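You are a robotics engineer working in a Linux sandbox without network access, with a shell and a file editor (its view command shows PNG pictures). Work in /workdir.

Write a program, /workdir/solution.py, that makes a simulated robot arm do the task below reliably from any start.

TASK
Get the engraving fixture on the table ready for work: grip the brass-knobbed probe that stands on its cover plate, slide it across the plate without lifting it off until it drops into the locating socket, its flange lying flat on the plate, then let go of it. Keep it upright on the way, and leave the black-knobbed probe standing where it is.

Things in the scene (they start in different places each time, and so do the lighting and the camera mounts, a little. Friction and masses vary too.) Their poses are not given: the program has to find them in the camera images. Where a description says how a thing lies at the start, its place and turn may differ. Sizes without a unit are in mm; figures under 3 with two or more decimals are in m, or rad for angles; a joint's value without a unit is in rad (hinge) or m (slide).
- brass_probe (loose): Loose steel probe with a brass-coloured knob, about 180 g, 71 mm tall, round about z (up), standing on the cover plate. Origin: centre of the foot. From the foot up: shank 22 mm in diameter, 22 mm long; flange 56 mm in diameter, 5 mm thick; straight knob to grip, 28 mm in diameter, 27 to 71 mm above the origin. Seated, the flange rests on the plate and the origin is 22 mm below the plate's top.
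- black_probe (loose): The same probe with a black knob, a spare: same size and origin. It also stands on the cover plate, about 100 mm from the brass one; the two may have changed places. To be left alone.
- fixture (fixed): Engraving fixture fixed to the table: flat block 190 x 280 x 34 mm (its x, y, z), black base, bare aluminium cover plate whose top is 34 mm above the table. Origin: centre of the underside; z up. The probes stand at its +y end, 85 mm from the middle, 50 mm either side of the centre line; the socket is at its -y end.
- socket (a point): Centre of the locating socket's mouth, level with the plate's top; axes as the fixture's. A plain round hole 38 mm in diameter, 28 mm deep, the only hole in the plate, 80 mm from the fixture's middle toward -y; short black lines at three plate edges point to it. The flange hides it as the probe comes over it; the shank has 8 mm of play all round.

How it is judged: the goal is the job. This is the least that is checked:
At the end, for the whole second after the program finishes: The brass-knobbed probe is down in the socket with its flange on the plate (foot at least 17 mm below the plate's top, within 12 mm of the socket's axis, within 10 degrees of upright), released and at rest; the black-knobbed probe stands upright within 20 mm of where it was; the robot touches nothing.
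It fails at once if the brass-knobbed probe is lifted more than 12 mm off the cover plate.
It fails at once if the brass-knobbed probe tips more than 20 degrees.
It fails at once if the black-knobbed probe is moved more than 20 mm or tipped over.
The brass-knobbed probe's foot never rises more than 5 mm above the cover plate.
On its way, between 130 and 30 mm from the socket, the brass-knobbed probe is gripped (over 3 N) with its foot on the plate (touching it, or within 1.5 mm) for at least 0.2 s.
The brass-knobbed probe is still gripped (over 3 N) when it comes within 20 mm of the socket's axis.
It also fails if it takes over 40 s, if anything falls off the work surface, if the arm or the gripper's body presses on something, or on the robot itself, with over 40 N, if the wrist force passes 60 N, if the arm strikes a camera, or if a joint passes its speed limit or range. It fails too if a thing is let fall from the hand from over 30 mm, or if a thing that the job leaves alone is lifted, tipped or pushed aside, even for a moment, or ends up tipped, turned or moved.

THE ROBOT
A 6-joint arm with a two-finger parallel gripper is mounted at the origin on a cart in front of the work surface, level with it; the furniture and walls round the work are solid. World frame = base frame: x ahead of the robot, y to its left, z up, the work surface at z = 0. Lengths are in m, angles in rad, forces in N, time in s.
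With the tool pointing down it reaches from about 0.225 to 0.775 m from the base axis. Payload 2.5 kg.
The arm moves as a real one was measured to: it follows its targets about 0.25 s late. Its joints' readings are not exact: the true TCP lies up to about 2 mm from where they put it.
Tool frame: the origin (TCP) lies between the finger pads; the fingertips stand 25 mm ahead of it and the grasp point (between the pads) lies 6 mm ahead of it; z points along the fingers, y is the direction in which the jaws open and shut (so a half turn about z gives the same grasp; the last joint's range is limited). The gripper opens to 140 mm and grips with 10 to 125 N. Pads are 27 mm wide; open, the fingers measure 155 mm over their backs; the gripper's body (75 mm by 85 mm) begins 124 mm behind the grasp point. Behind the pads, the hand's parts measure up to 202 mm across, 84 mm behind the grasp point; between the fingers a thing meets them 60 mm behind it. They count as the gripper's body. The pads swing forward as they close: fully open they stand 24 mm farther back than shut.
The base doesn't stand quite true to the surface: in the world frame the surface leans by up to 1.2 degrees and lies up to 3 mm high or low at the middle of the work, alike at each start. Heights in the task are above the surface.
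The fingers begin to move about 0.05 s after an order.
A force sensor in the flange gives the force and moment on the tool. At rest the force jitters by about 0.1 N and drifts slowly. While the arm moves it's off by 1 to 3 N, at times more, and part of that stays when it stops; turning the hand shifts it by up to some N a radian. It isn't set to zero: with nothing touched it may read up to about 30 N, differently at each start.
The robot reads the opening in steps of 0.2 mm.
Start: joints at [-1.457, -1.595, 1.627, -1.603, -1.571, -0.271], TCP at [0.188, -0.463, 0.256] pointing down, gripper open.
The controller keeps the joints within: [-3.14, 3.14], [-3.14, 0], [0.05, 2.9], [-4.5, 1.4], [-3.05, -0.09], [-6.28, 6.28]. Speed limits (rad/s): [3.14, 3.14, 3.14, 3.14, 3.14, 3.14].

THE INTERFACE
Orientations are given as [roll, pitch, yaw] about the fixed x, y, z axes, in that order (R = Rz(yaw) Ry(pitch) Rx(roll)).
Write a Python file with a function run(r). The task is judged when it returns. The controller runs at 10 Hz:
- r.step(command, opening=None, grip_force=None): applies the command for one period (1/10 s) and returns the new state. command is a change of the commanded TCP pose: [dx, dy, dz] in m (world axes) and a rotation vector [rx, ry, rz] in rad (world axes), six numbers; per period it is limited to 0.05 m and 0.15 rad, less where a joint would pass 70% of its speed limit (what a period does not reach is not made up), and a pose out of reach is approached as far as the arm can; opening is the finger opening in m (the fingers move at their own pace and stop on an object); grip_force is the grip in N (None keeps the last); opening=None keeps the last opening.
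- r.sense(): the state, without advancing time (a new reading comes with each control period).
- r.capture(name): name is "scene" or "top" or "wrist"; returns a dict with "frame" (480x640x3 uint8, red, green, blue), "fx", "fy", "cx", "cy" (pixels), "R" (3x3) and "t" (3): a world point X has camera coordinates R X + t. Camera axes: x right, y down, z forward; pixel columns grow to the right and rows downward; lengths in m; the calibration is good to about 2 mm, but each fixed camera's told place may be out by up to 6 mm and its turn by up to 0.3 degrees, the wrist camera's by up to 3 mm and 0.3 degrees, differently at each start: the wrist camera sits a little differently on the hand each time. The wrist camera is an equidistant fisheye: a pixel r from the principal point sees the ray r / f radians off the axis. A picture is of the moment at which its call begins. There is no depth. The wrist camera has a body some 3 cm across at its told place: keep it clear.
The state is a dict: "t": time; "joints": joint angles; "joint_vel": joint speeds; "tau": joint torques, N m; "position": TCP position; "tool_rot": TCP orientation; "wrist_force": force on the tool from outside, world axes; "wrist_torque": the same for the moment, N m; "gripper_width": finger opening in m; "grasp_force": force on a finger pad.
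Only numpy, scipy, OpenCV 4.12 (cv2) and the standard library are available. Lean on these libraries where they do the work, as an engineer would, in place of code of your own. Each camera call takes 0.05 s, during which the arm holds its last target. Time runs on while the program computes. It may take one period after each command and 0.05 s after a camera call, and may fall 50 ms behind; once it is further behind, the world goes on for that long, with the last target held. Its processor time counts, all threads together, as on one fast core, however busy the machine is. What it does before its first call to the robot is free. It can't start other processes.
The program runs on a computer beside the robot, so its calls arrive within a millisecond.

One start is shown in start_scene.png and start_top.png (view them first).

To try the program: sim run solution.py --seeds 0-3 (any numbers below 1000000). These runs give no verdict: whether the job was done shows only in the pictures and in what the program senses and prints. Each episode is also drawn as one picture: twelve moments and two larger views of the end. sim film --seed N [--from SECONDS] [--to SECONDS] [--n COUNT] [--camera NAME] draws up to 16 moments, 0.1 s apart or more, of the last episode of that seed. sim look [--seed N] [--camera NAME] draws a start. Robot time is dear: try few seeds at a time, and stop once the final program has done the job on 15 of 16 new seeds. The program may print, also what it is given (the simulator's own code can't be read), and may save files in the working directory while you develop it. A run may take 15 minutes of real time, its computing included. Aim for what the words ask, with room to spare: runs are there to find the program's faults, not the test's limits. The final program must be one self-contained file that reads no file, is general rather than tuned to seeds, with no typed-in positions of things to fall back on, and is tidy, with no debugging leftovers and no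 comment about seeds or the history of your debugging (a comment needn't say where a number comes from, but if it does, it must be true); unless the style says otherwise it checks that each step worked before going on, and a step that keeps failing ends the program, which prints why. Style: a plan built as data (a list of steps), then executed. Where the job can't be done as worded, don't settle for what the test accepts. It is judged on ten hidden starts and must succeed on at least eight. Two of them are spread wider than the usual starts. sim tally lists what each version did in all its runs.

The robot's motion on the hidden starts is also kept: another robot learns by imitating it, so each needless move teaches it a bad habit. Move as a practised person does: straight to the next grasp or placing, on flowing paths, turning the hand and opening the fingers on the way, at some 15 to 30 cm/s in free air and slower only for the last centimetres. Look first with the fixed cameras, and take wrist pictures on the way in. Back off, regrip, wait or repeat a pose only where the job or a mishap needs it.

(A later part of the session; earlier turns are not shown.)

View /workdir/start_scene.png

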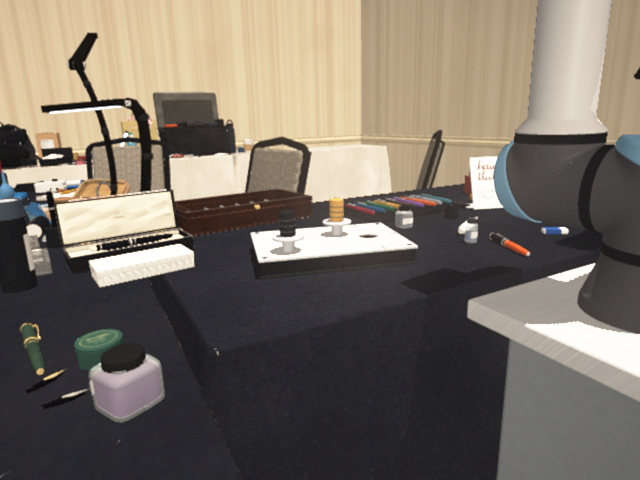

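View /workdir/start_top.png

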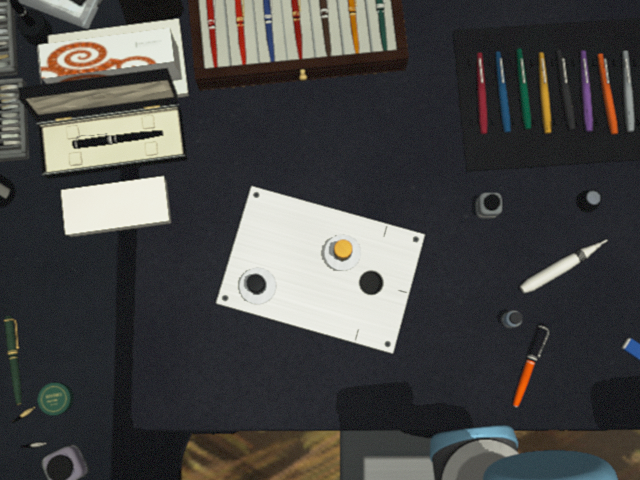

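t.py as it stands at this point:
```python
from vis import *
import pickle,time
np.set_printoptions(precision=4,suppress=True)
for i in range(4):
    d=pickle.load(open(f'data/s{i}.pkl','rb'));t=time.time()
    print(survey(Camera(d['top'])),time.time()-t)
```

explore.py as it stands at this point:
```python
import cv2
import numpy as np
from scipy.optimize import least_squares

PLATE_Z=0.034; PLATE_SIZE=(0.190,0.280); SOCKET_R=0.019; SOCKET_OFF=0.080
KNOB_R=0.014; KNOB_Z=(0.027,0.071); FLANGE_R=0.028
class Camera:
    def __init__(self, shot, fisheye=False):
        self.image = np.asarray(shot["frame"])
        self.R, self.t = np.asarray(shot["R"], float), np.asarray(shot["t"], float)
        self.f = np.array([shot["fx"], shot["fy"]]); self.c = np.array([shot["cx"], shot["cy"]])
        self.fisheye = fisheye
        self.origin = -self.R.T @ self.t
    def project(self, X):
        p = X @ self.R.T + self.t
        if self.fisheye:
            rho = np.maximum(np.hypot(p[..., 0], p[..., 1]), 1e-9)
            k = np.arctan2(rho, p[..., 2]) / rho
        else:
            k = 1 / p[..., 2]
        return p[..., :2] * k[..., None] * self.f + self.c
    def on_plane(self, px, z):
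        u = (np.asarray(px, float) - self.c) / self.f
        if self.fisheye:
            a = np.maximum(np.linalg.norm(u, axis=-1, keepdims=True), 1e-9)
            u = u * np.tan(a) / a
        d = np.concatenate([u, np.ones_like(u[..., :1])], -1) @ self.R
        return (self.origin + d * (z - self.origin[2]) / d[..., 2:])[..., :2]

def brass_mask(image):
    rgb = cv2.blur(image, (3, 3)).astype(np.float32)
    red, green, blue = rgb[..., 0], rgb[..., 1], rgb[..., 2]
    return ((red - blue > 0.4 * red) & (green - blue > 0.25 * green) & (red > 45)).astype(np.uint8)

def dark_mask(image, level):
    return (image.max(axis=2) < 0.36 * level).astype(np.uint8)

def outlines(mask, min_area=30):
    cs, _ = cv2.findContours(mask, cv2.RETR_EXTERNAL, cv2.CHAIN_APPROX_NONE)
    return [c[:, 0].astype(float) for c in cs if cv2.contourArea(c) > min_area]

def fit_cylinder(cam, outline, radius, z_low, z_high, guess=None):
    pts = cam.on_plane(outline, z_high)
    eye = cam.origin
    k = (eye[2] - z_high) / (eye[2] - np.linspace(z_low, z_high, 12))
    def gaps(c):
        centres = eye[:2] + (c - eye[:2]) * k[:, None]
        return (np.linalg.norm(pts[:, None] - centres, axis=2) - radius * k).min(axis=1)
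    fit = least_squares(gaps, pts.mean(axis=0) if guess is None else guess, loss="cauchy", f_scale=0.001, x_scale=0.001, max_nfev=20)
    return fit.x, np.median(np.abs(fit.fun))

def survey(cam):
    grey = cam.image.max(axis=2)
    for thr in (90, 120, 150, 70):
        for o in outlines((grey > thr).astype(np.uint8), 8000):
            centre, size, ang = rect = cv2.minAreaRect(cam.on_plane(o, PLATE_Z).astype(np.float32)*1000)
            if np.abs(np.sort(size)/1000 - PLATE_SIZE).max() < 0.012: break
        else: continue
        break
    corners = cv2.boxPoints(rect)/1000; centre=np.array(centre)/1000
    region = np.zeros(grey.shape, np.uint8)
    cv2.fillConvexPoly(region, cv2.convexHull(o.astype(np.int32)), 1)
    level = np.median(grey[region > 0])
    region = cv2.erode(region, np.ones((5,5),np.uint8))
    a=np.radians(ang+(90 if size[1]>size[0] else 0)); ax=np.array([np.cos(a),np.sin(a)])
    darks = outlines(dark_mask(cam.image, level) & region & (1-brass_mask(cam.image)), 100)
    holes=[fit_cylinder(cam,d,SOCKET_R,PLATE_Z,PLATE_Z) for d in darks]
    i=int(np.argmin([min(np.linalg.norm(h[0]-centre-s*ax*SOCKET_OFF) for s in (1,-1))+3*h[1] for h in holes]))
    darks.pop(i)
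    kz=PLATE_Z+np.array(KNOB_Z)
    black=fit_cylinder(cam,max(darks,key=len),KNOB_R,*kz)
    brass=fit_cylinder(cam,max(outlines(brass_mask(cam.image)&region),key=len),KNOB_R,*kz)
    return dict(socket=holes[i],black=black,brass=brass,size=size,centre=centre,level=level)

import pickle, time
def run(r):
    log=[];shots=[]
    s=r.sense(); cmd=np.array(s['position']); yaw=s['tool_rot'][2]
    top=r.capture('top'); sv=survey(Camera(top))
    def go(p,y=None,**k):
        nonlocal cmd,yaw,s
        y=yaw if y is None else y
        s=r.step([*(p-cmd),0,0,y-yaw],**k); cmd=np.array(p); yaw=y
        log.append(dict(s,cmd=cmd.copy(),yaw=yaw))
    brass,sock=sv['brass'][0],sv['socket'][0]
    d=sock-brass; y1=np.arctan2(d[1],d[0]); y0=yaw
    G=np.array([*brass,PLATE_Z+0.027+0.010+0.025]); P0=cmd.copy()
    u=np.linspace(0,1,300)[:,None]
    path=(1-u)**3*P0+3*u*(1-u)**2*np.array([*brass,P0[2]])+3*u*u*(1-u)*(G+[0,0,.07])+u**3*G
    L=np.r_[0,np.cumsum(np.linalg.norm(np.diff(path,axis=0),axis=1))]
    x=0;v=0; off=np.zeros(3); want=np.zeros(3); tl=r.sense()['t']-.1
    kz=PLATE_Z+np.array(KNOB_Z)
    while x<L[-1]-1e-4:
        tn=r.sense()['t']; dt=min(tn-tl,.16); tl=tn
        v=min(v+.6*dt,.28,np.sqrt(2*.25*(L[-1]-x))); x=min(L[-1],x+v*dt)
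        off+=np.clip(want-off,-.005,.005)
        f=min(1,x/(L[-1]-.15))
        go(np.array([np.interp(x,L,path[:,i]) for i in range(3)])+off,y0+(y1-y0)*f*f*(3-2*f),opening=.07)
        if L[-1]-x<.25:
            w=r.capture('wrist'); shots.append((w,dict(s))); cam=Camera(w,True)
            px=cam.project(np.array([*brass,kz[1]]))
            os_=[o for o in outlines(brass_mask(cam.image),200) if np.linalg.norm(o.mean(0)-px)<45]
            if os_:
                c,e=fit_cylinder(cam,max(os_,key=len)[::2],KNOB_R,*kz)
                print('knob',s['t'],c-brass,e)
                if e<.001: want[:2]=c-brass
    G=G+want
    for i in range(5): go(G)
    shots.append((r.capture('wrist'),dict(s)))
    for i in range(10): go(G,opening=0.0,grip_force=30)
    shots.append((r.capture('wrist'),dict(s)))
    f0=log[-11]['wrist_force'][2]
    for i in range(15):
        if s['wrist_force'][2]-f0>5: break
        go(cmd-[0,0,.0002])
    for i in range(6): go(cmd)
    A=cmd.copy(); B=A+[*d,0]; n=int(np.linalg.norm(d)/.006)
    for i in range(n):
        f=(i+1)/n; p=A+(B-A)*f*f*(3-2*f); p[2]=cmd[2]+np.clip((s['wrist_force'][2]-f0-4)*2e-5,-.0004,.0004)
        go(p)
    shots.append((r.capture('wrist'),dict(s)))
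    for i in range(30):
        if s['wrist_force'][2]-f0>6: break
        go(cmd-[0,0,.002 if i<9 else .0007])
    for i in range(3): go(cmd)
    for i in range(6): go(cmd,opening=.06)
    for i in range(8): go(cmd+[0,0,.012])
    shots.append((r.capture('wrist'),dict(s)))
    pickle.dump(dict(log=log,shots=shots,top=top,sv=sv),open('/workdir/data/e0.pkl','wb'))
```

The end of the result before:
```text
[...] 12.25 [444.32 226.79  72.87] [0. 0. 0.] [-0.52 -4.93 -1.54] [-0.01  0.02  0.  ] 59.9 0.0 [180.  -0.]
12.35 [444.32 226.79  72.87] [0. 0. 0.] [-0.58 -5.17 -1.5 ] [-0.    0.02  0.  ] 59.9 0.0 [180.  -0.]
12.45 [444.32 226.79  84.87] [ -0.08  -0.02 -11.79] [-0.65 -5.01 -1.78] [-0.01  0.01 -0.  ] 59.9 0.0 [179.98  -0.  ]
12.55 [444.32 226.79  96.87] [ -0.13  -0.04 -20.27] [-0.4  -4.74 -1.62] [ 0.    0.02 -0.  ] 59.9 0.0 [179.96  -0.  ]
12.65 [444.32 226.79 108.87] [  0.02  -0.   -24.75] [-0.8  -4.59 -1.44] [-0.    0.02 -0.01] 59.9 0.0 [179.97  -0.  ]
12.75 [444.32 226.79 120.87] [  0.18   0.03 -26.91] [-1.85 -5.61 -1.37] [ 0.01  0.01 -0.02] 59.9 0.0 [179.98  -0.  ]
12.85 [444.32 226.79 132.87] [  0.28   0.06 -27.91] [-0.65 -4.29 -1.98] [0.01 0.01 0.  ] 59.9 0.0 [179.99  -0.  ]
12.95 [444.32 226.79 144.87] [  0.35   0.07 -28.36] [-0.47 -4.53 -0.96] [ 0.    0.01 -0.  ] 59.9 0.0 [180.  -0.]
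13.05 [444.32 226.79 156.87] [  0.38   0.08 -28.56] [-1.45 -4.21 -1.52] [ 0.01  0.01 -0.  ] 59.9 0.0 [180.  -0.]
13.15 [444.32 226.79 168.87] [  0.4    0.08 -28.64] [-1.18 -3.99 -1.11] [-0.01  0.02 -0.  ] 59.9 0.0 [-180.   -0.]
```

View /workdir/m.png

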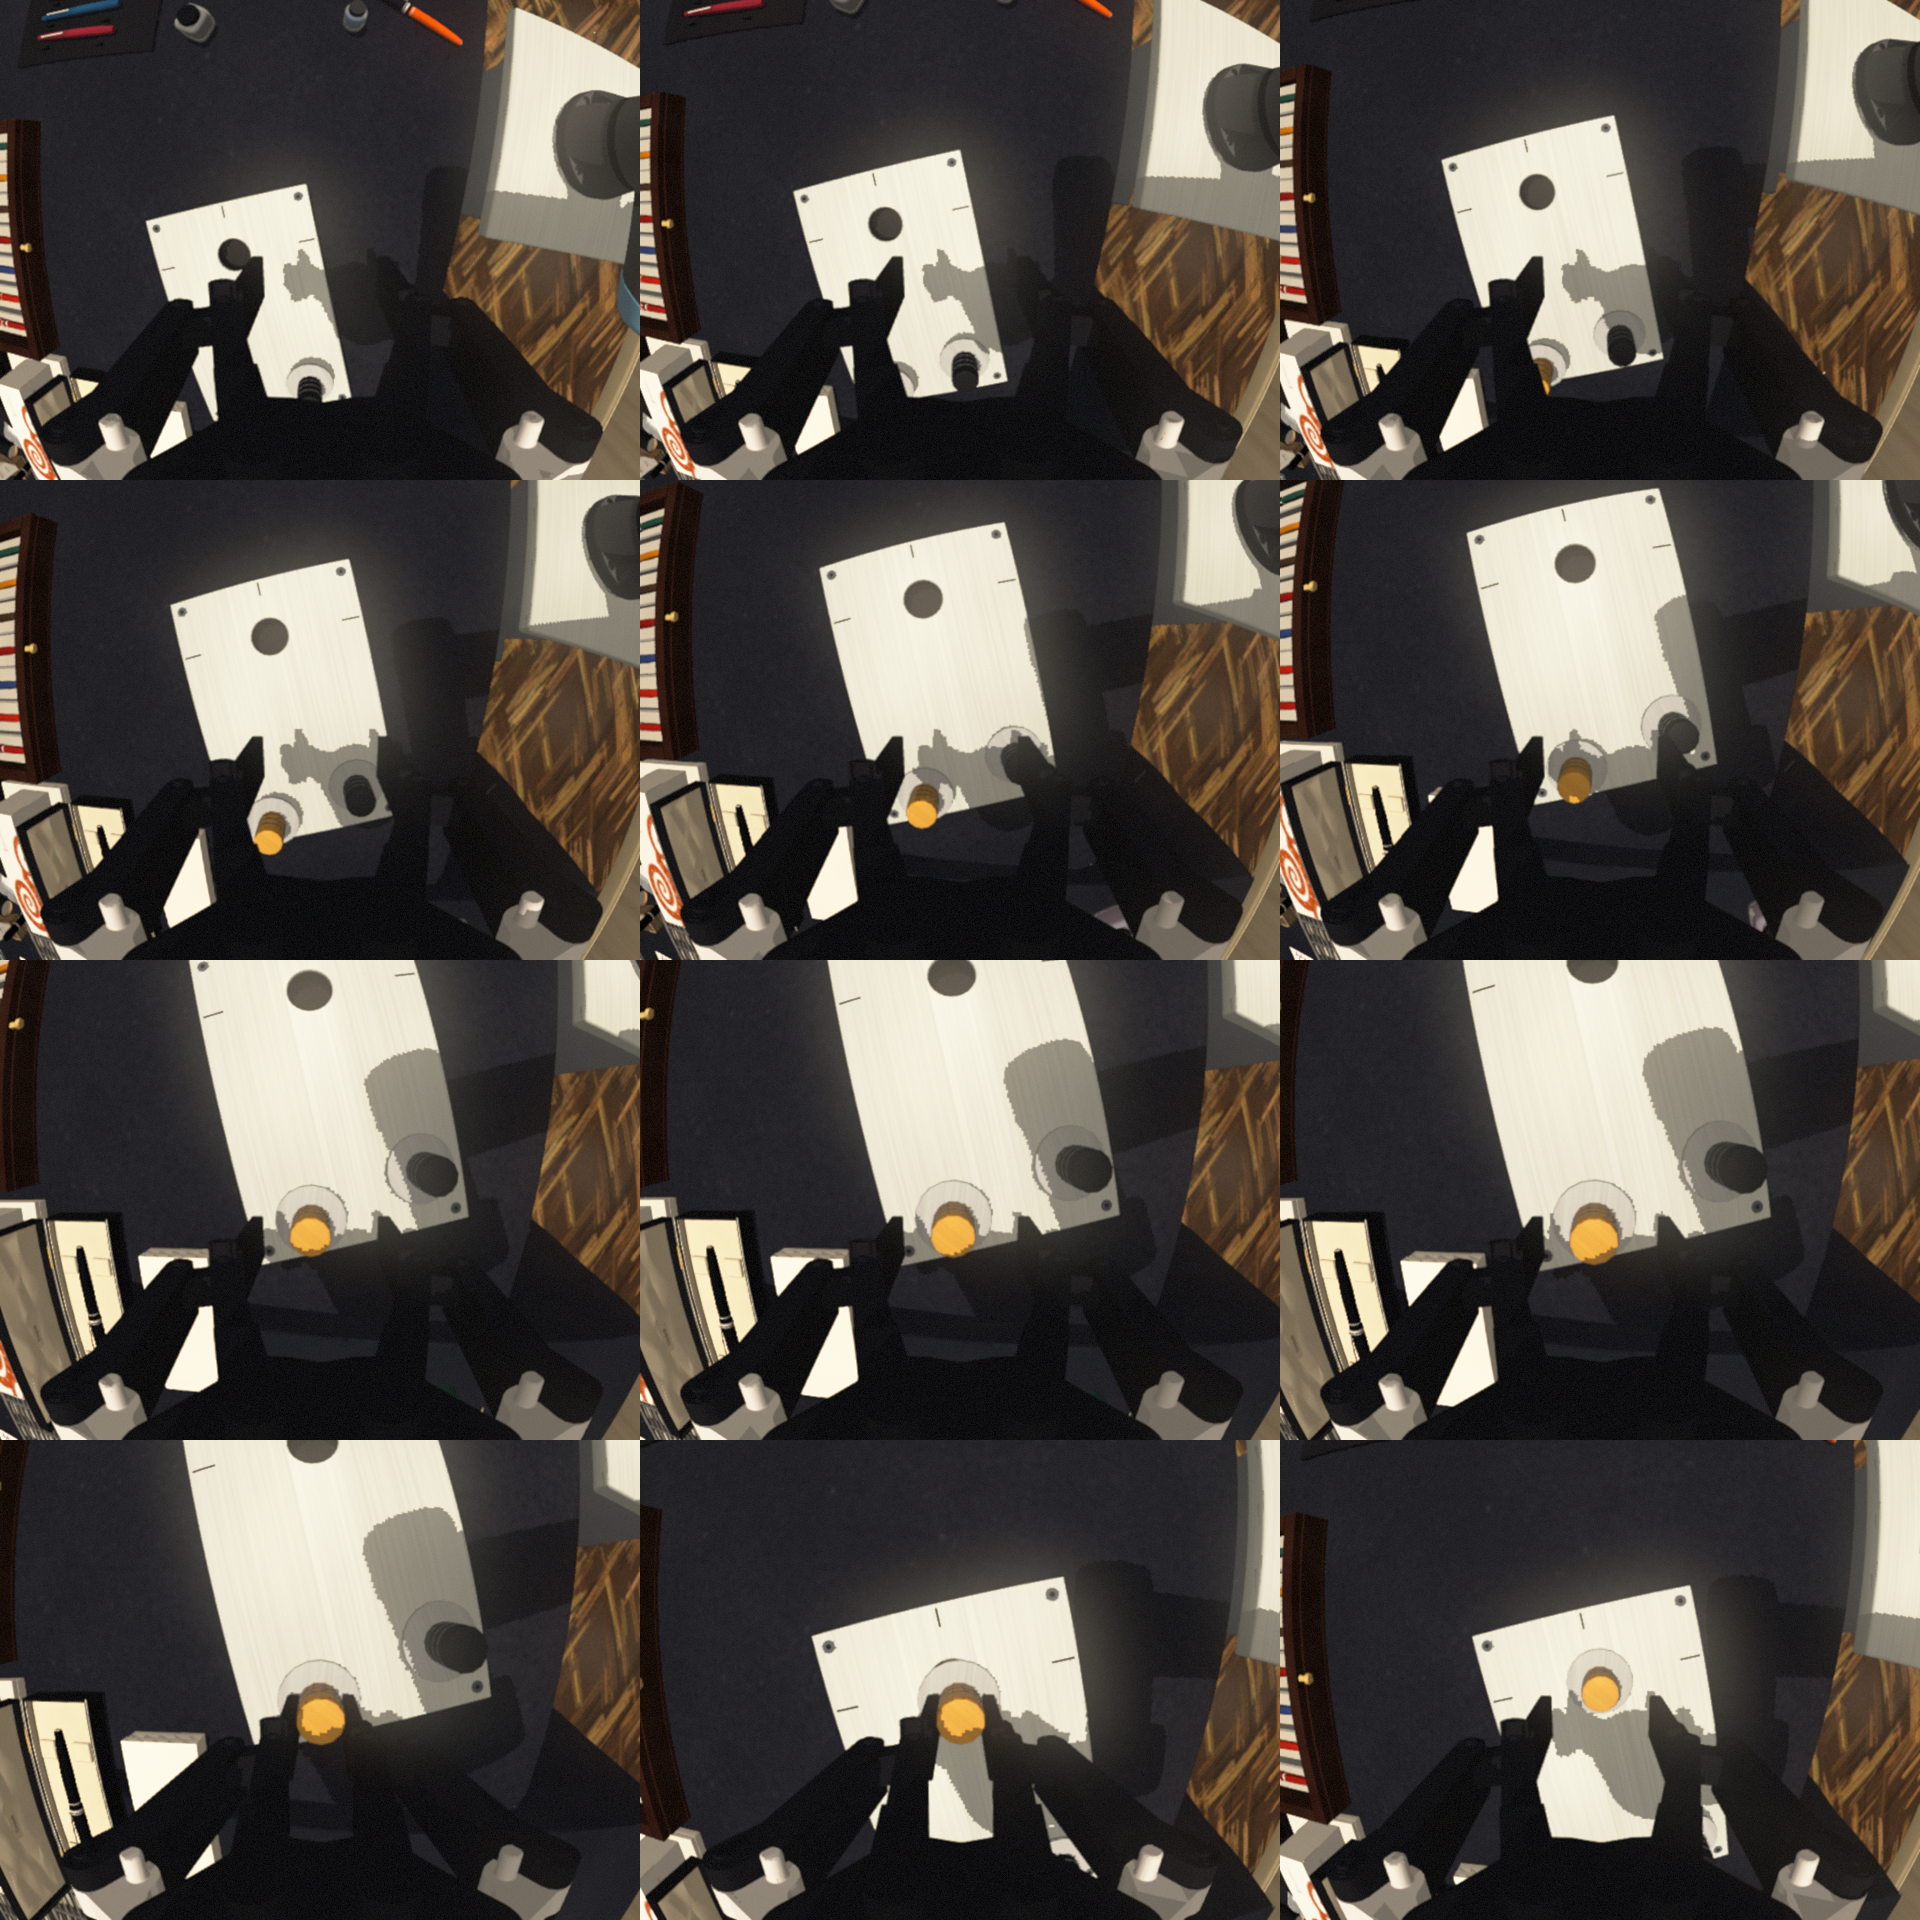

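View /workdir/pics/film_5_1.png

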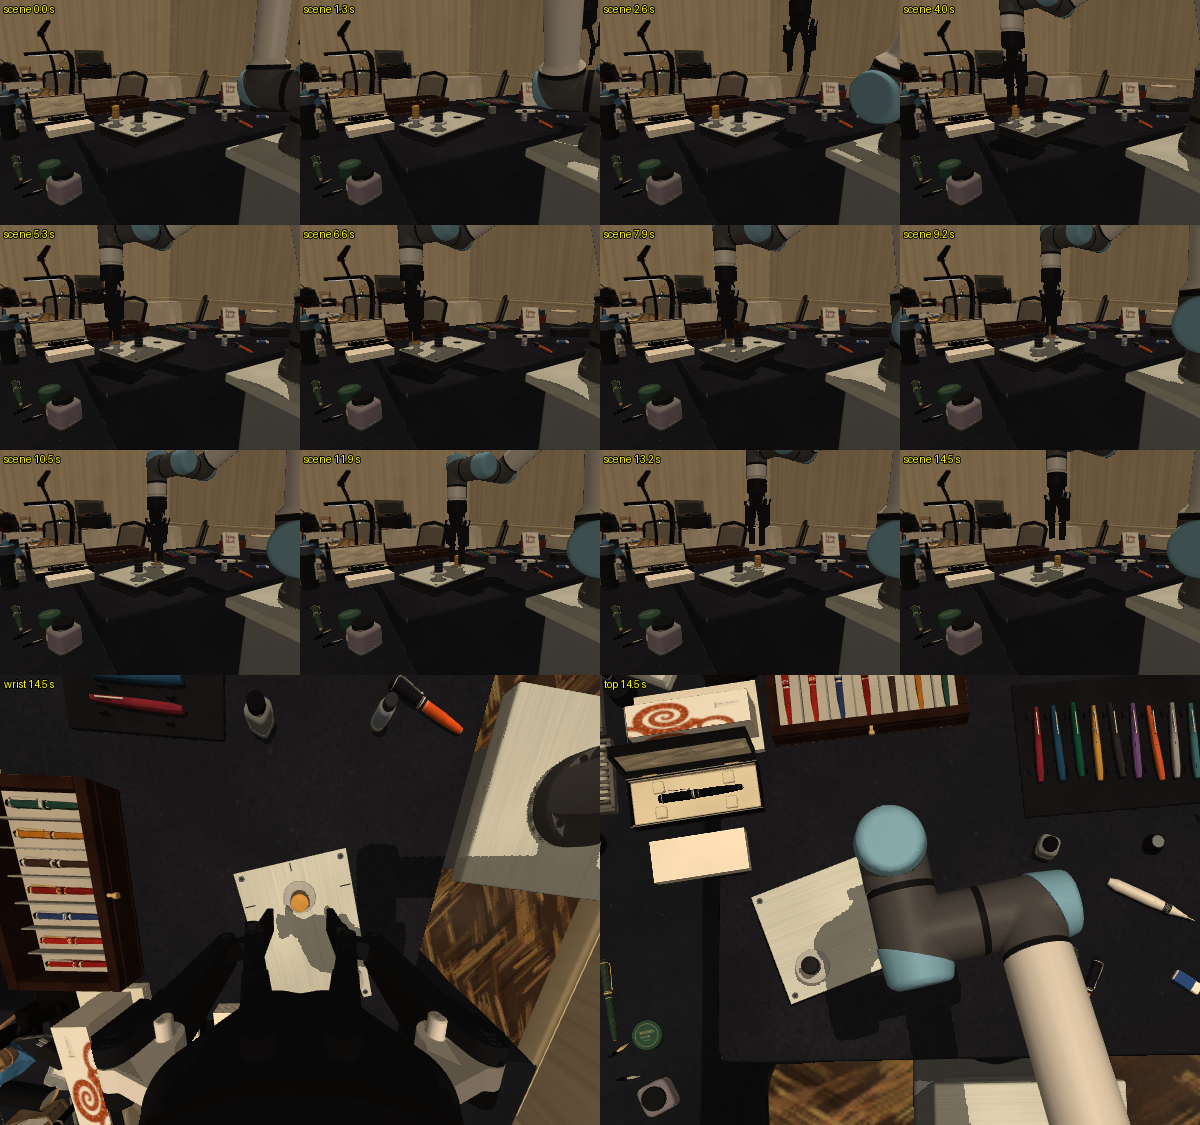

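```bash
cd /workdir; cat > solution.py <<'E'
"""Slide the brass-knobbed probe across the fixture's plate into its socket.

The top camera finds the plate, the socket and both probes; the wrist camera
refines them on the way. The probe is slid with a light, force-controlled
press, lowered once the socket takes its shank, and let go. The steps are
listed in PLAN, at the end of the file. Units: m, rad, N, s.
"""
from dataclasses import dataclass
from typing import Callable, Optional

import cv2
import numpy as np
from scipy.interpolate import BPoly

cv2.setNumThreads(1)

# The things.
PLATE_SIZE = np.array([0.190, 0.280])
PLATE_TOP = 0.034
SOCKET_RADIUS = 0.019
SOCKET_FROM_MIDDLE = 0.080
SOCKET_PLAY = 0.008
SHANK_LENGTH = 0.022
FLANGE_RADIUS = 0.028
FLANGE_TOP = PLATE_TOP + 0.027
KNOB_RADIUS = 0.014
KNOB_TOP = PLATE_TOP + 0.071

# The hand.
TIP_AHEAD = 0.025
GRASP_Z = FLANGE_TOP + 0.010 + TIP_AHEAD    # fingertips 10 mm above the flange
OPENING = 0.064
FINGER_SPAN = OPENING / 2 + 0.035           # from the tool axis to a knuckle
GRIP_FORCE = 28.0

# Motion.
PERIOD = 0.1
AIR_SPEED = 0.28
SLIDE_SPEED = 0.11
BASE_CLEARANCE = 0.28
PROBE_CLEARANCE = 2 * FLANGE_RADIUS + 0.018
RISE = 0.075

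# Contact.
PRESS = 4.5                                 # held on the plate while sliding
PRESS_GAIN = 2e-5                           # m per N of error, each period
TOUCH = 2.0                                 # above this the probe bears on something
BUMP = 13.0                                 # above this the way is blocked

MIN_RIM_SCORE = 0.3


class StepFailed(Exception):
    """A step did not reach its aim; the message says why."""


def require(condition, reason):
    if not condition:
        raise StepFailed(reason)


def distance(a, b):
    return np.linalg.norm(np.subtract(a, b), axis=-1)


def unit(angle):
    return np.array([np.cos(angle), np.sin(angle)])


def wrap(angle):
    return (angle + np.pi) % (2 * np.pi) - np.pi


# ---------------------------------------------------------------- vision

def darkness(rgb):
    return -np.log(rgb.max(axis=-1) + 10.0)


def brassiness(rgb):
    red, green, blue = np.moveaxis(rgb, -1, 0)
    return 2.0 * (np.minimum(red, 1.4 * green) - blue) / (red + 120.0)


class Picture:
    """One camera frame with its calibration."""

    def __init__(self, shot, fisheye):
        self.rgb = np.asarray(shot["frame"])
        self.R, self.t = np.asarray(shot["R"], float), np.asarray(shot["t"], float)
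        self.focal = np.array([shot["fx"], shot["fy"]])
        self.principal = np.array([shot["cx"], shot["cy"]])
        self.fisheye = fisheye

    def plan_view(self, centre, half_width, z, cell):
        """The level plane at height z as seen from above: (xy of each cell, colours)."""
        n = int(half_width / cell)
        ticks = np.arange(-n, n + 1) * cell
        xy = np.stack(np.meshgrid(ticks, ticks), axis=-1) + centre
        p = xy @ self.R[:, :2].T + (z * self.R[:, 2] + self.t)
        if self.fisheye:
            off_axis = np.maximum(np.hypot(p[..., 0], p[..., 1]), 1e-9)
            scale = np.arctan2(off_axis, p[..., 2]) / off_axis
        else:
            scale = 1.0 / p[..., 2]
        pixels = p[..., :2] * scale[..., None] * self.focal + self.principal
        return xy, cv2.remap(self.rgb, pixels.astype(np.float32), None, cv2.INTER_LINEAR)

    def match_disc(self, shade, radius, z, near, within, cell=0.0005, allowed=None):
        """The best level disc that is higher in `shade` than its surround: (xy, score).

        The score, at most 1, tells how much of the rim shows as an edge, so a
        shadow across the disc or a part hidden from view does little harm.
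        """
        xy, rgb = self.plan_view(near, within + radius + 0.004, z, cell)
        level = cv2.GaussianBlur(shade(rgb.astype(np.float32)), (0, 0), 1.0)
        slope = [cv2.Sobel(level, cv2.CV_32F, *order, scale=0.001 / (8 * cell))
                 for order in ((1, 0), (0, 1))]
        strength = np.hypot(*slope) + 0.12
        n = int((radius + 0.002) / cell)
        ticks = np.arange(-n, n + 1) * cell
        offset = np.meshgrid(ticks, ticks)
        reach = np.maximum(np.hypot(*offset), 1e-9)
        rim = np.exp(-0.5 * ((reach - radius) / 0.0007) ** 2)
        score = sum(cv2.filter2D(s / strength, -1, -o / reach * rim / rim.sum())
                    for s, o in zip(slope, offset))
        score[distance(xy, near) > within] = 0.0
        if allowed is not None:
            score[~allowed(xy)] = 0.0
        best = np.unravel_index(score.argmax(), score.shape)
        return xy[best], float(score[best])

    def find_disc(self, *args, **kwargs):
        """As match_disc, but only the centre, and None if the match is poor."""
        centre, score = self.match_disc(*args, **kwargs)
        return centre if score > MIN_RIM_SCORE else None

    def find_plate(self):
        """The bright rectangle of the plate's size: (middle, long axis), or None."""
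        cell = 0.003
        eye, gaze = -self.R.T @ self.t, self.R[2]
        in_view = (eye + gaze * (PLATE_TOP - eye[2]) / gaze[2])[:2]
        xy, rgb = self.plan_view(in_view, 0.5, PLATE_TOP, cell)
        value = rgb.max(axis=-1)
        for neck in (3, 9, 21):             # wider openings part the plate from bright neighbours
            kernel = cv2.getStructuringElement(cv2.MORPH_RECT, (neck, neck))
            opened = cv2.morphologyEx(value, cv2.MORPH_OPEN, kernel)
            for threshold in (110, 150, 80, 190):
                outlines, _ = cv2.findContours((opened > threshold).astype(np.uint8),
                                               cv2.RETR_EXTERNAL, cv2.CHAIN_APPROX_SIMPLE)
                for outline in outlines:
                    middle, size, angle = cv2.minAreaRect(outline)
                    fits = np.abs(np.sort(size) * cell - PLATE_SIZE).max() < 0.014
                    if fits and cv2.contourArea(outline) > 0.75 * size[0] * size[1]:
                        turn = np.radians(angle + (90 if size[1] > size[0] else 0))
                        return xy[0, 0] + np.array(middle) * cell, unit(turn)
        return None


# ---------------------------------------------------------------- motion

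class Arm:
    """The robot with its tool pointing down; keeps the commanded pose."""

    def __init__(self, robot):
        self.robot = robot
        self.state = robot.sense()
        self.target = self.position
        self.yaw = float(self.state["tool_rot"][2])
        self.tare()

    @property
    def position(self):
        return np.array(self.state["position"], float)

    @property
    def force(self):
        return np.asarray(self.state["wrist_force"]) - self.force_zero

    @property
    def holds_knob(self):
        return (abs(self.state["gripper_width"] - 2 * KNOB_RADIUS) < 0.005
                and self.state["grasp_force"] > 0.5 * GRIP_FORCE)

    def tare(self):
        self.force_zero = np.array(self.state["wrist_force"], float)

    def look(self, camera):
        return Picture(self.robot.capture(camera), fisheye=camera == "wrist")

    def step(self, target=None, yaw=None, **fingers):
        target = self.target if target is None else np.array(target, float)
        yaw = self.yaw if yaw is None else yaw
        self.state = self.robot.step([*(target - self.target), 0.0, 0.0, yaw - self.yaw], **fingers)
        self.target, self.yaw = target, yaw

    def step_pressing(self, xy):
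        """Move level to xy while the height gives way to hold the press."""
        lift = np.clip(PRESS_GAIN * (self.force[2] - PRESS), -0.0003, 0.0005)
        self.step([*xy, self.target[2] + lift])

    def step_until(self, done, seconds, step=None):
        """Repeat `step` (by default: hold the target) until done(); tells if it came to that."""
        for _ in range(round(seconds / PERIOD)):
            if done():
                return True
            (step or self.step)()
        return done()

    def travel(self, path, speed, speed_up, slow_down):
        """Yield (point, share of the way) along a path, timed by the robot's clock."""
        way = np.r_[0.0, np.cumsum(distance(path[1:], path[:-1]))]
        gone, v, before = 0.0, 0.0, self.robot.sense()["t"] - PERIOD
        while gone < way[-1]:
            now = self.robot.sense()["t"]
            dt, before = np.clip(now - before, PERIOD, 1.5 * PERIOD), now
            braking = np.sqrt(2 * slow_down * (way[-1] - gone) + (slow_down * dt / 2) ** 2)
            v = min(v + speed_up * dt, speed, braking - slow_down * dt / 2)
            gone = min(gone + max(v * dt, 0.0003), way[-1])
            yield np.array([np.interp(gone, way, axis) for axis in path.T]), gone / way[-1]

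    def rise(self, height):
        for point, _ in self.travel(curve(self.target, self.target + [0, 0, height]), 0.2, 0.6, 0.6):
            self.step(point)
        self.step_until(lambda: distance(self.position, self.target) < 0.01, 0.6)


def curve(*controls):
    """Points along the Bezier curve with these control points."""
    return BPoly(np.array(controls, float)[:, None], [0, 1])(np.linspace(0, 1, 200))


def bend_round(path, obstacle, clearance):
    """The path bowed sideways just enough to keep `clearance` from an upright obstacle."""
    start, end = path[0, :2], path[-1, :2]
    length = distance(start, end)
    if length < SOCKET_PLAY:
        return path
    ahead = (end - start) / length
    share = (path[:, :2] - start) @ ahead / length
    bow = np.zeros_like(path)
    bow[:, :2] = np.outer(4 * share * (1 - share), [-ahead[1], ahead[0]])
    clearance = min(clearance, distance([start, end], obstacle).min() - 0.002)
    for depth in sorted(np.linspace(-0.2, 0.2, 41) * length, key=abs):
        bent = path + depth * bow
        if distance(bent[:, :2], obstacle).min() >= clearance:
            return bent
    raise StepFailed("no clear path")


def grasp_yaw(brass, black, socket):
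    """Wrist camera toward the socket, turned aside if a finger would come near the black knob."""
    heading = np.arctan2(*(socket - brass)[::-1])
    for turn in sorted(np.radians(np.arange(-60, 61, 5)), key=abs):
        fingers = brass + np.outer(np.linspace(-1, 1, 21), FINGER_SPAN * unit(heading + turn + np.pi / 2))
        if distance(fingers, black).min() > KNOB_RADIUS + 0.015:
            return heading + turn
    raise StepFailed("no room for the fingers beside the black probe")


def toward(value, wanted, most):
    """`value` moved toward `wanted` by no more than `most`."""
    return value + (wanted - value) * min(1.0, most / max(distance(value, wanted), 1e-9))


# ---------------------------------------------------------------- steps

@dataclass
class Job:
    """The arm and what is known so far; places are (x, y) in the world."""
    arm: Arm
    brass: Optional[np.ndarray] = None
    black: Optional[np.ndarray] = None
    socket: Optional[np.ndarray] = None
    in_hand: Optional[np.ndarray] = None    # the held probe's axis less the TCP
    slide_z: Optional[float] = None         # TCP height with the foot on the plate by the socket


def survey(job):
    """Find the plate in the top picture, then the socket and the knobs on it."""
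    top = job.arm.look("top")
    plate = top.find_plate()
    require(plate is not None, "the cover plate is not in the top picture")
    middle, along = plate
    axes = np.array([[along[1], -along[0]], along])

    def on_plate(xy):
        return (np.abs((xy - middle) @ axes.T) < PLATE_SIZE / 2).all(axis=-1)

    ends = [top.match_disc(darkness, SOCKET_RADIUS, PLATE_TOP,
                           middle + side * SOCKET_FROM_MIDDLE * along, 0.008) for side in (1, -1)]
    socket, score = max(ends, key=lambda match: match[1])
    require(score > MIN_RIM_SCORE, "no socket at either end of the plate")
    whole_plate = dict(near=middle, within=0.16, cell=0.0015)
    brass = top.find_disc(brassiness, KNOB_RADIUS, KNOB_TOP, allowed=on_plate, **whole_plate)
    require(brass is not None, "no brass knob on the plate")

    def elsewhere(xy):
        return on_plate(xy) & (distance(xy, brass) > 0.045) & (distance(xy, socket) > 0.035)

    black = top.find_disc(darkness, KNOB_RADIUS, KNOB_TOP, allowed=elsewhere, **whole_plate)
    require(black is not None, "no black knob on the plate")
    job.brass, job.black, job.socket = brass, black, socket


def sight_knob(job):
    """Refine the brass knob's place by a wrist picture; tells if it was seen."""
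    knob = job.arm.look("wrist").find_disc(brassiness, KNOB_RADIUS, KNOB_TOP, job.brass, 0.022)
    if knob is None:
        return False
    shift = knob - job.brass                # the top camera's error is common to all three
    job.brass, job.black, job.socket = knob, job.black + shift, job.socket + shift
    return True


def reach(job):
    """Sweep over and down round the brass knob, turning the hand and looking on the way."""
    arm = job.arm
    start, first_yaw, planned = arm.target, arm.yaw, job.brass
    turn = wrap(grasp_yaw(job.brass, job.black, job.socket) - first_yaw)
    path = curve(start, [*planned, start[2]], [*planned, GRASP_Z + RISE], [*planned, GRASP_Z])
    path = bend_round(path, (0.0, 0.0), BASE_CLEARANCE)
    shift, sightings = np.zeros(2), 0
    for point, share in arm.travel(path, AIR_SPEED, 0.6, 0.3):
        shift = toward(shift, job.brass - planned, 0.006)
        turned = min(share / 0.8, 1.0)
        arm.step(point + [*shift, 0], first_yaw + turn * turned ** 2 * (3 - 2 * turned), opening=OPENING)
        require(np.linalg.norm(arm.force) < BUMP, "the hand met something on its way")
        if sightings < 3 and distance(arm.position[:2], job.brass) < 0.06:
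            sightings += sight_knob(job)
    require(sightings, "the wrist camera did not see the brass knob")
    grasp = [*job.brass, GRASP_Z]
    arm.step_until(lambda: distance(arm.position, grasp) < 0.002 or np.linalg.norm(arm.force) > BUMP,
                   1.0, lambda: arm.step(grasp))
    require(distance(arm.position, grasp) < 0.002, "the hand did not get down round the knob")


def back_off(job):
    """Open the hand and lift it clear of the knobs."""
    arm = job.arm
    arm.step([*arm.target[:2], max(arm.target[2], arm.position[2])], opening=OPENING)
    arm.step_until(lambda: arm.state["gripper_width"] > OPENING - 0.01, 1.0)
    if arm.target[2] < GRASP_Z + RISE - 0.01:
        arm.rise(GRASP_Z + RISE - arm.target[2])


def reach_again(job):
    back_off(job)
    reach(job)


def grip(job):
    arm = job.arm
    arm.tare()
    arm.step(opening=0.0, grip_force=GRIP_FORCE)
    require(arm.step_until(lambda: arm.holds_knob, 1.2), "the fingers did not close on the knob")
    job.in_hand = np.zeros(2)


def sight_socket(job):
    """Measure the socket and the held knob in one wrist picture, so its errors cancel."""
    hand = np.array(job.arm.robot.sense()["position"][:2])
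    wrist = job.arm.look("wrist")
    socket = wrist.find_disc(darkness, SOCKET_RADIUS, PLATE_TOP, job.socket, 0.012)
    knob = wrist.find_disc(brassiness, KNOB_RADIUS, KNOB_TOP, hand, 0.012)
    if socket is None or knob is None:
        return False
    job.socket, job.in_hand = socket, knob - hand
    return True


def slide(job):
    """Slide the probe to the socket, its foot pressed lightly on the plate."""
    arm = job.arm
    planned = job.socket - job.in_hand
    path = bend_round(curve(arm.target[:2], planned), job.black, PROBE_CLEARANCE)
    shift, sighted = np.zeros(2), False
    for point, _ in arm.travel(path, SLIDE_SPEED, 0.2, 0.15):
        if not sighted and 0.035 < distance(arm.position[:2], job.socket) < 0.095:
            sighted = sight_socket(job)
        shift = toward(shift, job.socket - job.in_hand - planned, 0.002)
        arm.step_pressing(point + shift)
        require(arm.holds_knob, "the knob slipped from the fingers")
        require(np.linalg.norm(arm.force[:2]) < BUMP, "the probe caught on something")
    goal = job.socket - job.in_hand
    arrived = arm.step_until(lambda: distance(arm.position[:2], goal) < SOCKET_PLAY / 2,
                             1.0, lambda: arm.step_pressing(goal))
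    require(arrived, "the probe did not get to the socket")
    job.slide_z = arm.target[2]


def ease_off(job):
    """Stop pushing sideways and let the press settle."""
    arm = job.arm
    here = arm.position[:2]
    for _ in range(4):
        arm.step_pressing(here)


def seat(job):
    """Follow the shank down into the socket until the flange bears on the plate."""
    arm = job.arm
    here = arm.target[:2]
    require(arm.step_until(lambda: arm.force[2] < TOUCH, 0.4, lambda: arm.step_pressing(here)),
            "the foot still bears on the plate")
    seated_z = job.slide_z - SHANK_LENGTH
    for point, _ in arm.travel(curve(arm.target, [*here, seated_z + 0.001]), 0.06, 0.08, 0.15):
        arm.step(point)
        if arm.force[2] > 2 * PRESS:
            arm.step([*here, arm.position[2]])
            break
    bears = arm.step_until(lambda: arm.force[2] > TOUCH, 3.0, lambda: arm.step_pressing(here))
    require(arm.position[2] < seated_z + 0.003, "the shank did not go down into the socket")
    require(bears, "the flange did not come to bear on the plate")
    require(arm.holds_knob, "the knob slipped from the fingers")


def feel_for_socket(job):
    """Spiral outward on the plate until the foot loses its support."""
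    arm = job.arm
    centre = arm.target[:2]
    if arm.position[2] < job.slide_z - 0.004:
        return                              # the shank is in already
    arm.step_until(lambda: abs(arm.force[2] - PRESS) < 1.0, 1.5, lambda: arm.step_pressing(centre))
    angle = np.linspace(0, 4 * np.pi, 200)
    spiral = centre + (unit(angle) * angle * SOCKET_PLAY / (2 * np.pi)).T
    for point, _ in arm.travel(spiral, 0.02, 0.1, 0.1):
        arm.step_pressing(point)
        if arm.force[2] < 0.0:
            arm.step([*arm.position[:2], arm.target[2]])
            return
    raise StepFailed("the socket could not be felt near where it was seen")


def release(job):
    arm = job.arm
    job.brass = arm.position[:2] + job.in_hand
    arm.step(opening=OPENING)
    require(arm.step_until(lambda: arm.state["gripper_width"] > 2 * KNOB_RADIUS + 0.016, 1.0),
            "the fingers did not open")


def withdraw(job):
    job.arm.rise(RISE)
    require(np.linalg.norm(job.arm.force) < BUMP / 2, "the hand is not free")


def inspect(job):
    knob = job.arm.look("wrist").find_disc(brassiness, KNOB_RADIUS, KNOB_TOP - SHANK_LENGTH, job.brass, 0.02)
    require(knob is not None and distance(knob, job.brass) < 0.006,
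            "the brass knob is not seen where it was seated")


# ---------------------------------------------------------------- plan

@dataclass(frozen=True)
class Step:
    """An action that raises StepFailed unless it worked, and what to do before another try."""
    name: str
    action: Callable
    tries: int = 1
    recovery: Optional[Callable] = None


PLAN = [
    Step("find the fixture and the probes", survey, 3),
    Step("reach for the brass knob", reach, 3, back_off),
    Step("grip the knob", grip, 3, reach_again),
    Step("slide the probe to the socket", slide, 3, ease_off),
    Step("seat the probe", seat, 3, feel_for_socket),
    Step("let go", release, 2),
    Step("withdraw the hand", withdraw),
    Step("check the result", inspect, 2),
]


def carry_out(step, job):
    for attempt in range(1, step.tries + 1):
        try:
            if attempt > 1 and step.recovery:
                step.recovery(job)
            step.action(job)
            return True
        except StepFailed as reason:
            print(f"{step.name}, try {attempt} of {step.tries}: {reason}")
    return False


def run(r):
    job = Job(Arm(r))
    for step in PLAN:
        if not carry_out(step, job):
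            print(f"Stopped: could not {step.name}.")
            back_off(job)
            return
    print("Done: the brass probe is seated in the socket.")
E
cat > t.py <<'E'
from solution import *
import solution, pickle,time
np.set_printoptions(precision=1,suppress=True)
om=Picture.match_disc
def m(self,*a,**k):
    t=time.process_time(); c,s=om(self,*a,**k); print('   ',a[0].__name__,c*1000,'%.2f  %.0fms'%(s,(time.process_time()-t)*1e3)); return c,s
Picture.match_disc=m
class A:
    def __init__(s,shot): s.shot=shot
    def look(s,c): return Picture(s.shot,c=='wrist')
shots=[pickle.load(open(f'data/s{i}.pkl','rb'))['top'] for i in range(4)]
for f in ['pics/look_5.png','pics/look_6.png','start_top.png']: shots.append(dict(shots[0],frame=cv2.imread(f)[...,::-1].copy()))
for sh in shots:
    t=time.process_time(); survey(Job(A(sh))); print(time.process_time()-t)
d=pickle.load(open('data/e0.pkl','rb'))
for w,s in d['shots']:
    print(s['t'],s['position']*1000); p=Picture(w,True)
    p.match_disc(brassiness,KNOB_RADIUS,KNOB_TOP,d['sv']['brass'][0],.022)
    p.match_disc(darkness,SOCKET_RADIUS,PLATE_TOP,d['sv']['socket'][0],.012)
E
python3 t.py
```

```text
    darkness [537.6 236. ] 0.00  6ms
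    darkness [540.6  78.8] 0.70  5ms
    brassiness [574.6 157.1] 0.52  16ms
    darkness [471.1 238.1] 0.60  20ms
0.06014885399999992
    darkness [394.8 382. ] 0.04  6ms
    darkness [446.5 226.7] 0.68  5ms
    brassiness [417.4 411.1] 0.53  15ms
    darkness [337.9 360.1] 0.63  19ms
0.05762104299999993
    darkness [588.1 312.2] 0.00  5ms
    darkness [533.1 168.2] 0.69  5ms
    brassiness [610.6 213.7] 0.52  14ms
    darkness [550.6 342.7] 0.55  19ms
0.053832309999999994
    darkness [533.8 317.8] 0.02  6ms
    darkness [476.5 171.9] 0.69  5ms
    brassiness [560.9 312.1] 0.53  15ms
    darkness [479.9 345.1] 0.59  19ms
0.05669564199999999
    darkness [507.3 246.3] 0.00  5ms
    darkness [455.7  88.5] 0.70  4ms
    brassiness [496.  127.9] 0.54  15ms
    darkness [458.5 259.9] 0.62  19ms
0.05431507099999999
    darkness [425.4 333.2] 0.03  5ms
    darkness [392.2 175.5] 0.67  5ms
    brassiness [368.1 280.9] 0.56  14ms
    darkness [462.6 334.9] 0.62  19ms
0.054072179999999914
    darkness [451.6 309.3] 0.00  5ms
    darkness [401.2 154.9] 0.70  4ms
    brassiness [443.9 199.1] 0.56  14ms
    darkness [394.4 326.6] 0.66  18ms
0.0525704800000002
2.85 [358.8 176.9 227.2]
    brassiness [436.7 400.4] 0.05  7ms
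    darkness [449.8 221.3] 0.51  6ms
3.0 [368.4 214.9 221.4]
    brassiness [432.7 411.9] 0.05  6ms
    darkness [449.8 221.3] 0.67  6ms
3.15 [378.1 252.1 214.4]
    brassiness [420.7 397.9] 0.15  5ms
    darkness [450.3 221.8] 0.66  5ms
3.3 [388.2 290.6 205.2]
    brassiness [421.7 404.9] 0.56  5ms
    darkness [450.8 221.8] 0.65  5ms
3.45 [398.  328.5 192.6]
    brassiness [422.2 405.4] 0.58  5ms
    darkness [451.3 222.3] 0.64  6ms
3.6 [406.4 361.8 176.3]
    brassiness [422.7 403.9] 0.50  5ms
    darkness [451.8 222.8] 0.64  6ms
3.75 [412.4 386.8 156.4]
    brassiness [423.2 404.4] 0.55  6ms
    darkness [451.8 222.8] 0.63  6ms
3.9 [415.7 401.5 135. ]
    brassiness [423.7 404.9] 0.57  6ms
    darkness [452.3 223.3] 0.63  6ms
4.05 [417.1 408.1 116.3]
    brassiness [423.7 404.9] 0.57  6ms
    darkness [452.3 222.8] 0.44  5ms
4.6 [417.7 411.4  96.3]
    brassiness [424.2 404.4] 0.55  5ms
    darkness [452.3 222.8] 0.35  6ms
5.65 [417.7 411.5  96.2]
    brassiness [420.7 403.9] 0.56  5ms
    darkness [452.3 222.8] 0.34  5ms
9.7 [443.7 230.9  96.4]
    brassiness [422.2 389.9] 0.01  5ms
    darkness [452.8 220.3] 0.10  5ms
13.15 [444.7 226.9 140.2]
    brassiness [406.2 397.9] 0.04  5ms
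    darkness [446.3 230.3] 0.16  5ms
```

```bash
cd /workdir; cat > t2.py <<'E'
from solution import *
import pickle
d=pickle.load(open('data/e0.pkl','rb'));o=[]
for w,s in d['shots'][3:11]:
    p=Picture(w,True); g=d['sv']['brass'][0]
    c,sc=p.match_disc(brassiness,KNOB_RADIUS,KNOB_TOP,g,.022)
    xy,rgb=p.plan_view(c,.04,KNOB_TOP,.0002); im=rgb[...,::-1].copy()
    cv2.circle(im,(200,200),70,(255,0,0),1); o.append(im[:400,:400])
cv2.imwrite('m.png',np.vstack([np.hstack(o[:4]),np.hstack(o[4:])]))
E
python3 t2.py
```

View /workdir/m.png

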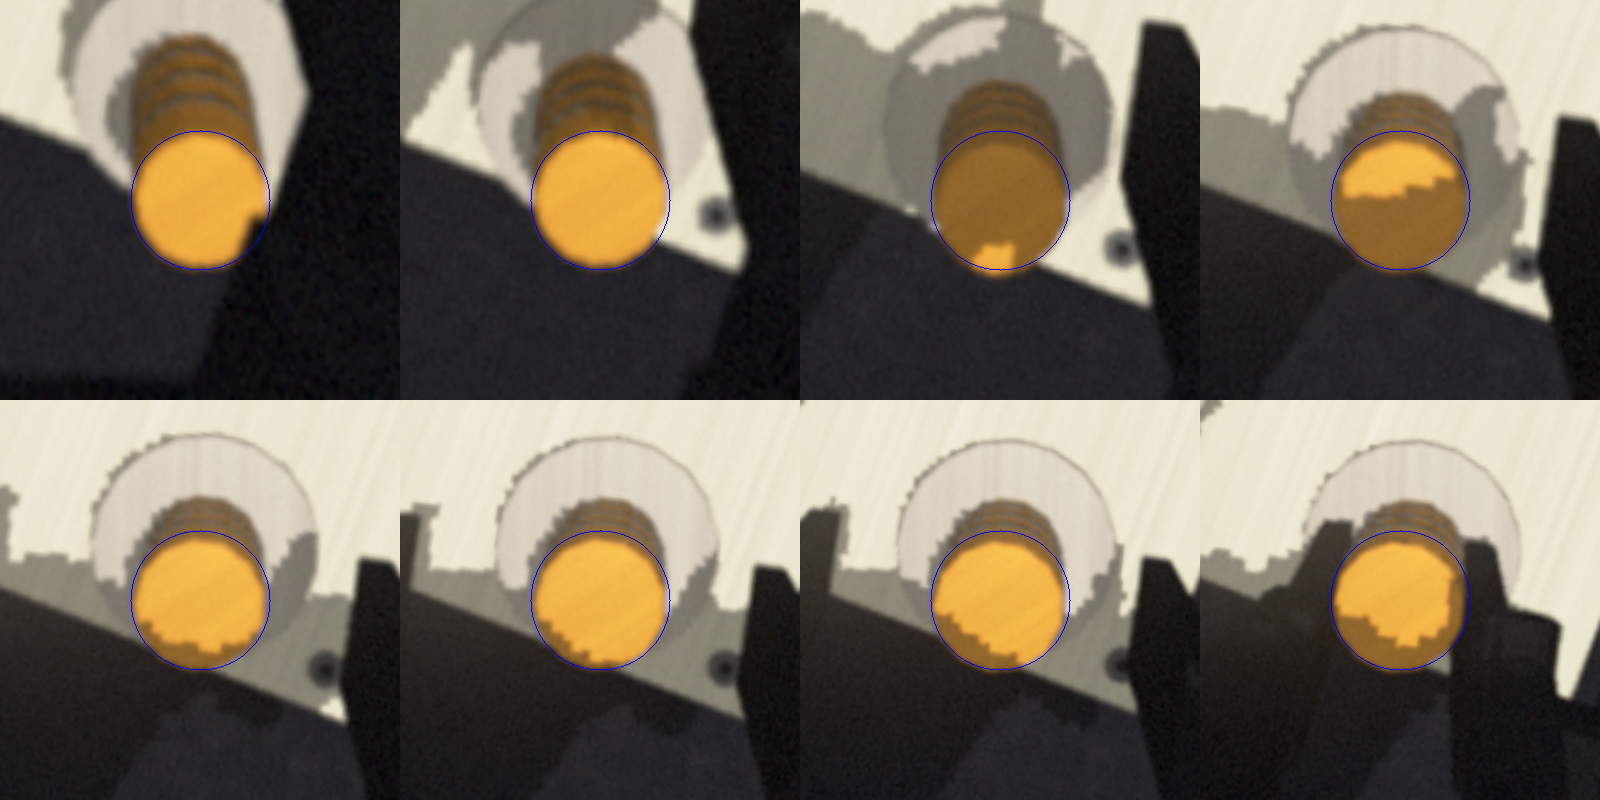

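```bash
cd /workdir; cat > wrap.txt <<'E'

# ---- development logging
import pickle, os, time
_run=run
_om=Picture.match_disc
def run(r):
    log=[];shots=[];ev=[]
    def m(self,*a,**k):
        c,s=_om(self,*a,**k); print('  %.2f'%r.sense()['t'],'W' if self.fisheye else 'T',a[0].__name__,np.round(c*1000,1),'%.2f'%s); return c,s
    Picture.match_disc=m
    class P:
        cmd=np.array(r.sense()['position'])
        def sense(s): return r.sense()
        def capture(s,n):
            w=r.capture(n); shots.append((w,r.sense())); return w
        def step(s,c,**k):
            st=r.step(c,**k); s.cmd=s.cmd+c[:3]; log.append(dict(st,cmd=s.cmd,step=cur[0])); return st
    global carry_out
    oc=carry_out; cur=['']
    def co(step,job):
        cur[0]=step.name; ok=oc(step,job)
        print('%.2f'%r.sense()['t'],step.name,ok,np.round(job.arm.position*1000,1),np.round(job.arm.force,1),None if job.in_hand is None else np.round(job.in_hand*1000,1))
        return ok
    carry_out=co
    try: _run(P())
    finally: carry_out=oc
    name='/workdir/data/r%d.pkl'%(time.time()*1000%1e7); print(name)
    pickle.dump(dict(log=log,shots=shots),open(name,'wb'))
E
cat solution.py wrap.txt > dev.py; sim run dev.py --seeds 2-5
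```

```text
seed 2: ran (10.66 s, 0.06 s of it while the program computed)
  peaks (forces smoothed over 0.04 s; joint_speed as a share of its limit): {'wrist_N': 4.29, 'joint_speed': 0.44}
  printed:
      0.05 T darkness [533.8 317.8] 0.02
      0.05 T darkness [476.5 171.9] 0.69
      0.05 T brassiness [560.9 312.1] 0.53
      0.11 T darkness [479.9 345.1] 0.59
    0.11 find the fixture and the probes True [ 187.7 -463.4  256.2] [0. 0. 0.] None
      3.56 W brassiness [553.9 311.6] 0.57
      3.71 W brassiness [553.9 311.6] 0.58
      3.86 W brassiness [553.9 311.6] 0.58
    4.36 reach for the brass knob True [553.9 311.5  97.4] [-2.1 -1.7  0.1] None
    4.66 grip the knob True [554.1 311.6  96.4] [-0.1  0.4  4. ] [0. 0.]
      5.81 W darkness [470.  173.4] 0.70
      5.81 W brassiness [517.2 251.6] 0.59
    6.81 slide the probe to the socket True [473.1 176.6  94.9] [ 1.2  0.3 -1.4] [-1.  0.]
    8.31 seat the probe True [471.1 173.4  73.1] [-1.7  0.   3.9] [-1.  0.]
    8.51 let go True [471.  173.4  72.8] [-0.1 -0.1  0. ] [-1.  0.]
    9.31 withdraw the hand True [471.5 173.4 140. ] [0.1 0.1 0.2] [-1.  0.]
      9.36 W brassiness [470.1 174.4] 0.60
    9.36 check the result True [471.5 173.4 140. ] [0.1 0.1 0.2] [-1.  0.]
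    Done: the brass probe is seated in the socket.
    /workdir/data/r3871227.pkl
seed 3: ran (9.55 s, 0.05 s of it while the program computed)
  peaks (forces smoothed over 0.04 s; joint_speed as a share of its limit): {'wrist_N': 3.81, 'joint_speed': 0.38}
  printed:
      0.05 T darkness [537.6 236. ] 0.00
      0.05 T darkness [540.6  78.8] 0.70
      0.05 T brassiness [574.6 157.1] 0.52
      0.10 T darkness [471.1 238.1] 0.60
    0.10 find the fixture and the probes True [ 187.7 -463.4  256.2] [0. 0. 0.] None
      3.05 W brassiness [573.1 160.1] 0.57
      3.20 W brassiness [573.1 159.1] 0.52
      3.35 W brassiness [573.1 159.1] 0.53
    3.95 reach for the brass knob True [573.  159.1  96.9] [ 0.8 -1.5 -0.3] None
    4.25 grip the knob True [573.3 159.1  96.4] [-0.6  0.3  3.7] [0. 0.]
      4.30 W darkness [539.1  84.3] 0.72
      4.30 W brassiness [572.8 159.1] 0.55
    5.70 slide the probe to the socket True [540.8  87.2  95.4] [-0.4  0.3 -1.8] [-0.5  0. ]
    7.20 seat the probe True [539.6  84.3  73.9] [-1.6 -0.2  2.9] [-0.5  0. ]
    7.40 let go True [539.6  84.3  73.6] [-0.6 -0.4 -0.1] [-0.5  0. ]
    8.20 withdraw the hand True [540.   84.3 140.9] [-0.9 -0.7 -0.1] [-0.5  0. ]
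      8.25 W brassiness [539.1  85.3] 0.55
    8.25 check the result True [540.   84.3 140.9] [-0.9 -0.7 -0.1] [-0.5  0. ]
    Done: the brass probe is seated in the socket.
    /workdir/data/r3866512.pkl
seed 4: ran (9.06 s, 0.06 s of it while the program computed)
  peaks (forces smoothed over 0.04 s; joint_speed as a share of its limit): {'wrist_N': 6.41, 'joint_speed': 0.49}
  printed:
      0.05 T darkness [530.  235.6] 0.00
      0.05 T darkness [476.   81.8] 0.67
      0.05 T brassiness [514.7 119.2] 0.54
      0.11 T darkness [480.2 249.7] 0.62
    0.11 find the fixture and the probes True [ 187.7 -463.4  256.2] [0. 0. 0.] None
      2.86 W brassiness [517.7 115.2] 0.54
      3.01 W brassiness [517.7 115.2] 0.53
      3.16 W brassiness [518.2 115.2] 0.49
    3.66 reach for the brass knob True [518.1 115.1  97.8] [ 0.5  6.7 -0.4] None
    3.96 grip the knob True [518.5 115.1  96.5] [-1.2 -0.6  5.7] [0. 0.]
      4.01 W darkness [480.5  79.3] 0.68
      4.01 W brassiness [518.  114.6] 0.52
    5.11 slide the probe to the socket True [483.3  82.   95.8] [-0.6 -0.3 -2.1] [-0.5 -0.5]
    6.71 seat the probe True [481.   79.8  73.9] [-1.2 -0.9  2.7] [-0.5 -0.5]
    6.91 let go True [481.   79.8  73.7] [-0.2 -0.8  0.9] [-0.5 -0.5]
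    7.71 withdraw the hand True [481.4  79.7 141. ] [ 0.7 -0.6  1.4] [-0.5 -0.5]
      7.76 W brassiness [481.   80.8] 0.49
    7.76 check the result True [481.4  79.7 141. ] [ 0.7 -0.6  1.4] [-0.5 -0.5]
    Done: the brass probe is seated in the socket.
    /workdir/data/r3867709.pkl
seed 5: ran (9.96 s, 0.06 s of it while the program computed)
  peaks (forces smoothed over 0.04 s; joint_speed as a share of its limit): {'wrist_N': 9.3, 'joint_speed': 0.33}
  printed:
      0.05 T darkness [435.2 330.9] 0.03
      0.05 T darkness [400.9 173.3] 0.68
      0.05 T brassiness [374.3 278.6] 0.55
      0.11 T darkness [470.3 334.1] 0.61
    0.11 find the fixture and the probes True [ 187.7 -463.4  256.2] [0. 0. 0.] None
      3.16 W brassiness [375.3 272.1] 0.52
      3.31 W brassiness [375.8 272.6] 0.53
      3.46 W brassiness [375.8 273.1] 0.54
    4.06 reach for the brass knob True [375.8 273.   97.1] [ 0.9 -0.2  0.7] None
    4.36 grip the knob True [376.  273.2  96.4] [-1.1 -0.3  4.7] [0. 0.]
      5.01 W darkness [400.9 170.8] 0.71
      5.01 W brassiness [379.8 254.3] 0.56
    6.01 slide the probe to the socket True [401.3 175.6  96.8] [-0.3  1.3  2.4] [-1. -1.]
    7.61 seat the probe True [401.9 171.9  75. ] [-1.9 -0.3  4.4] [-1. -1.]
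    7.81 let go True [401.9 171.8  74.7] [-0.5  0.1 -0.3] [-1. -1.]
    8.61 withdraw the hand True [402.4 171.9 141.9] [-0.   0.5  0. ] [-1. -1.]
      8.66 W brassiness [400.4 172.4] 0.57
    8.66 check the result True [402.4 171.9 141.9] [-0.   0.5  0. ] [-1. -1.]
    Done: the brass probe is seated in the socket.
    /workdir/data/r3867690.pkl
seed 2 drawn, picture: /workdir/pics/film_9_2.png
seed 3 drawn, picture: /workdir/pics/film_9_3.png
seed 4 drawn, picture: /workdir/pics/film_9_4.png
seed 5 drawn, picture: /workdir/pics/film_9_5.png
4 run
```

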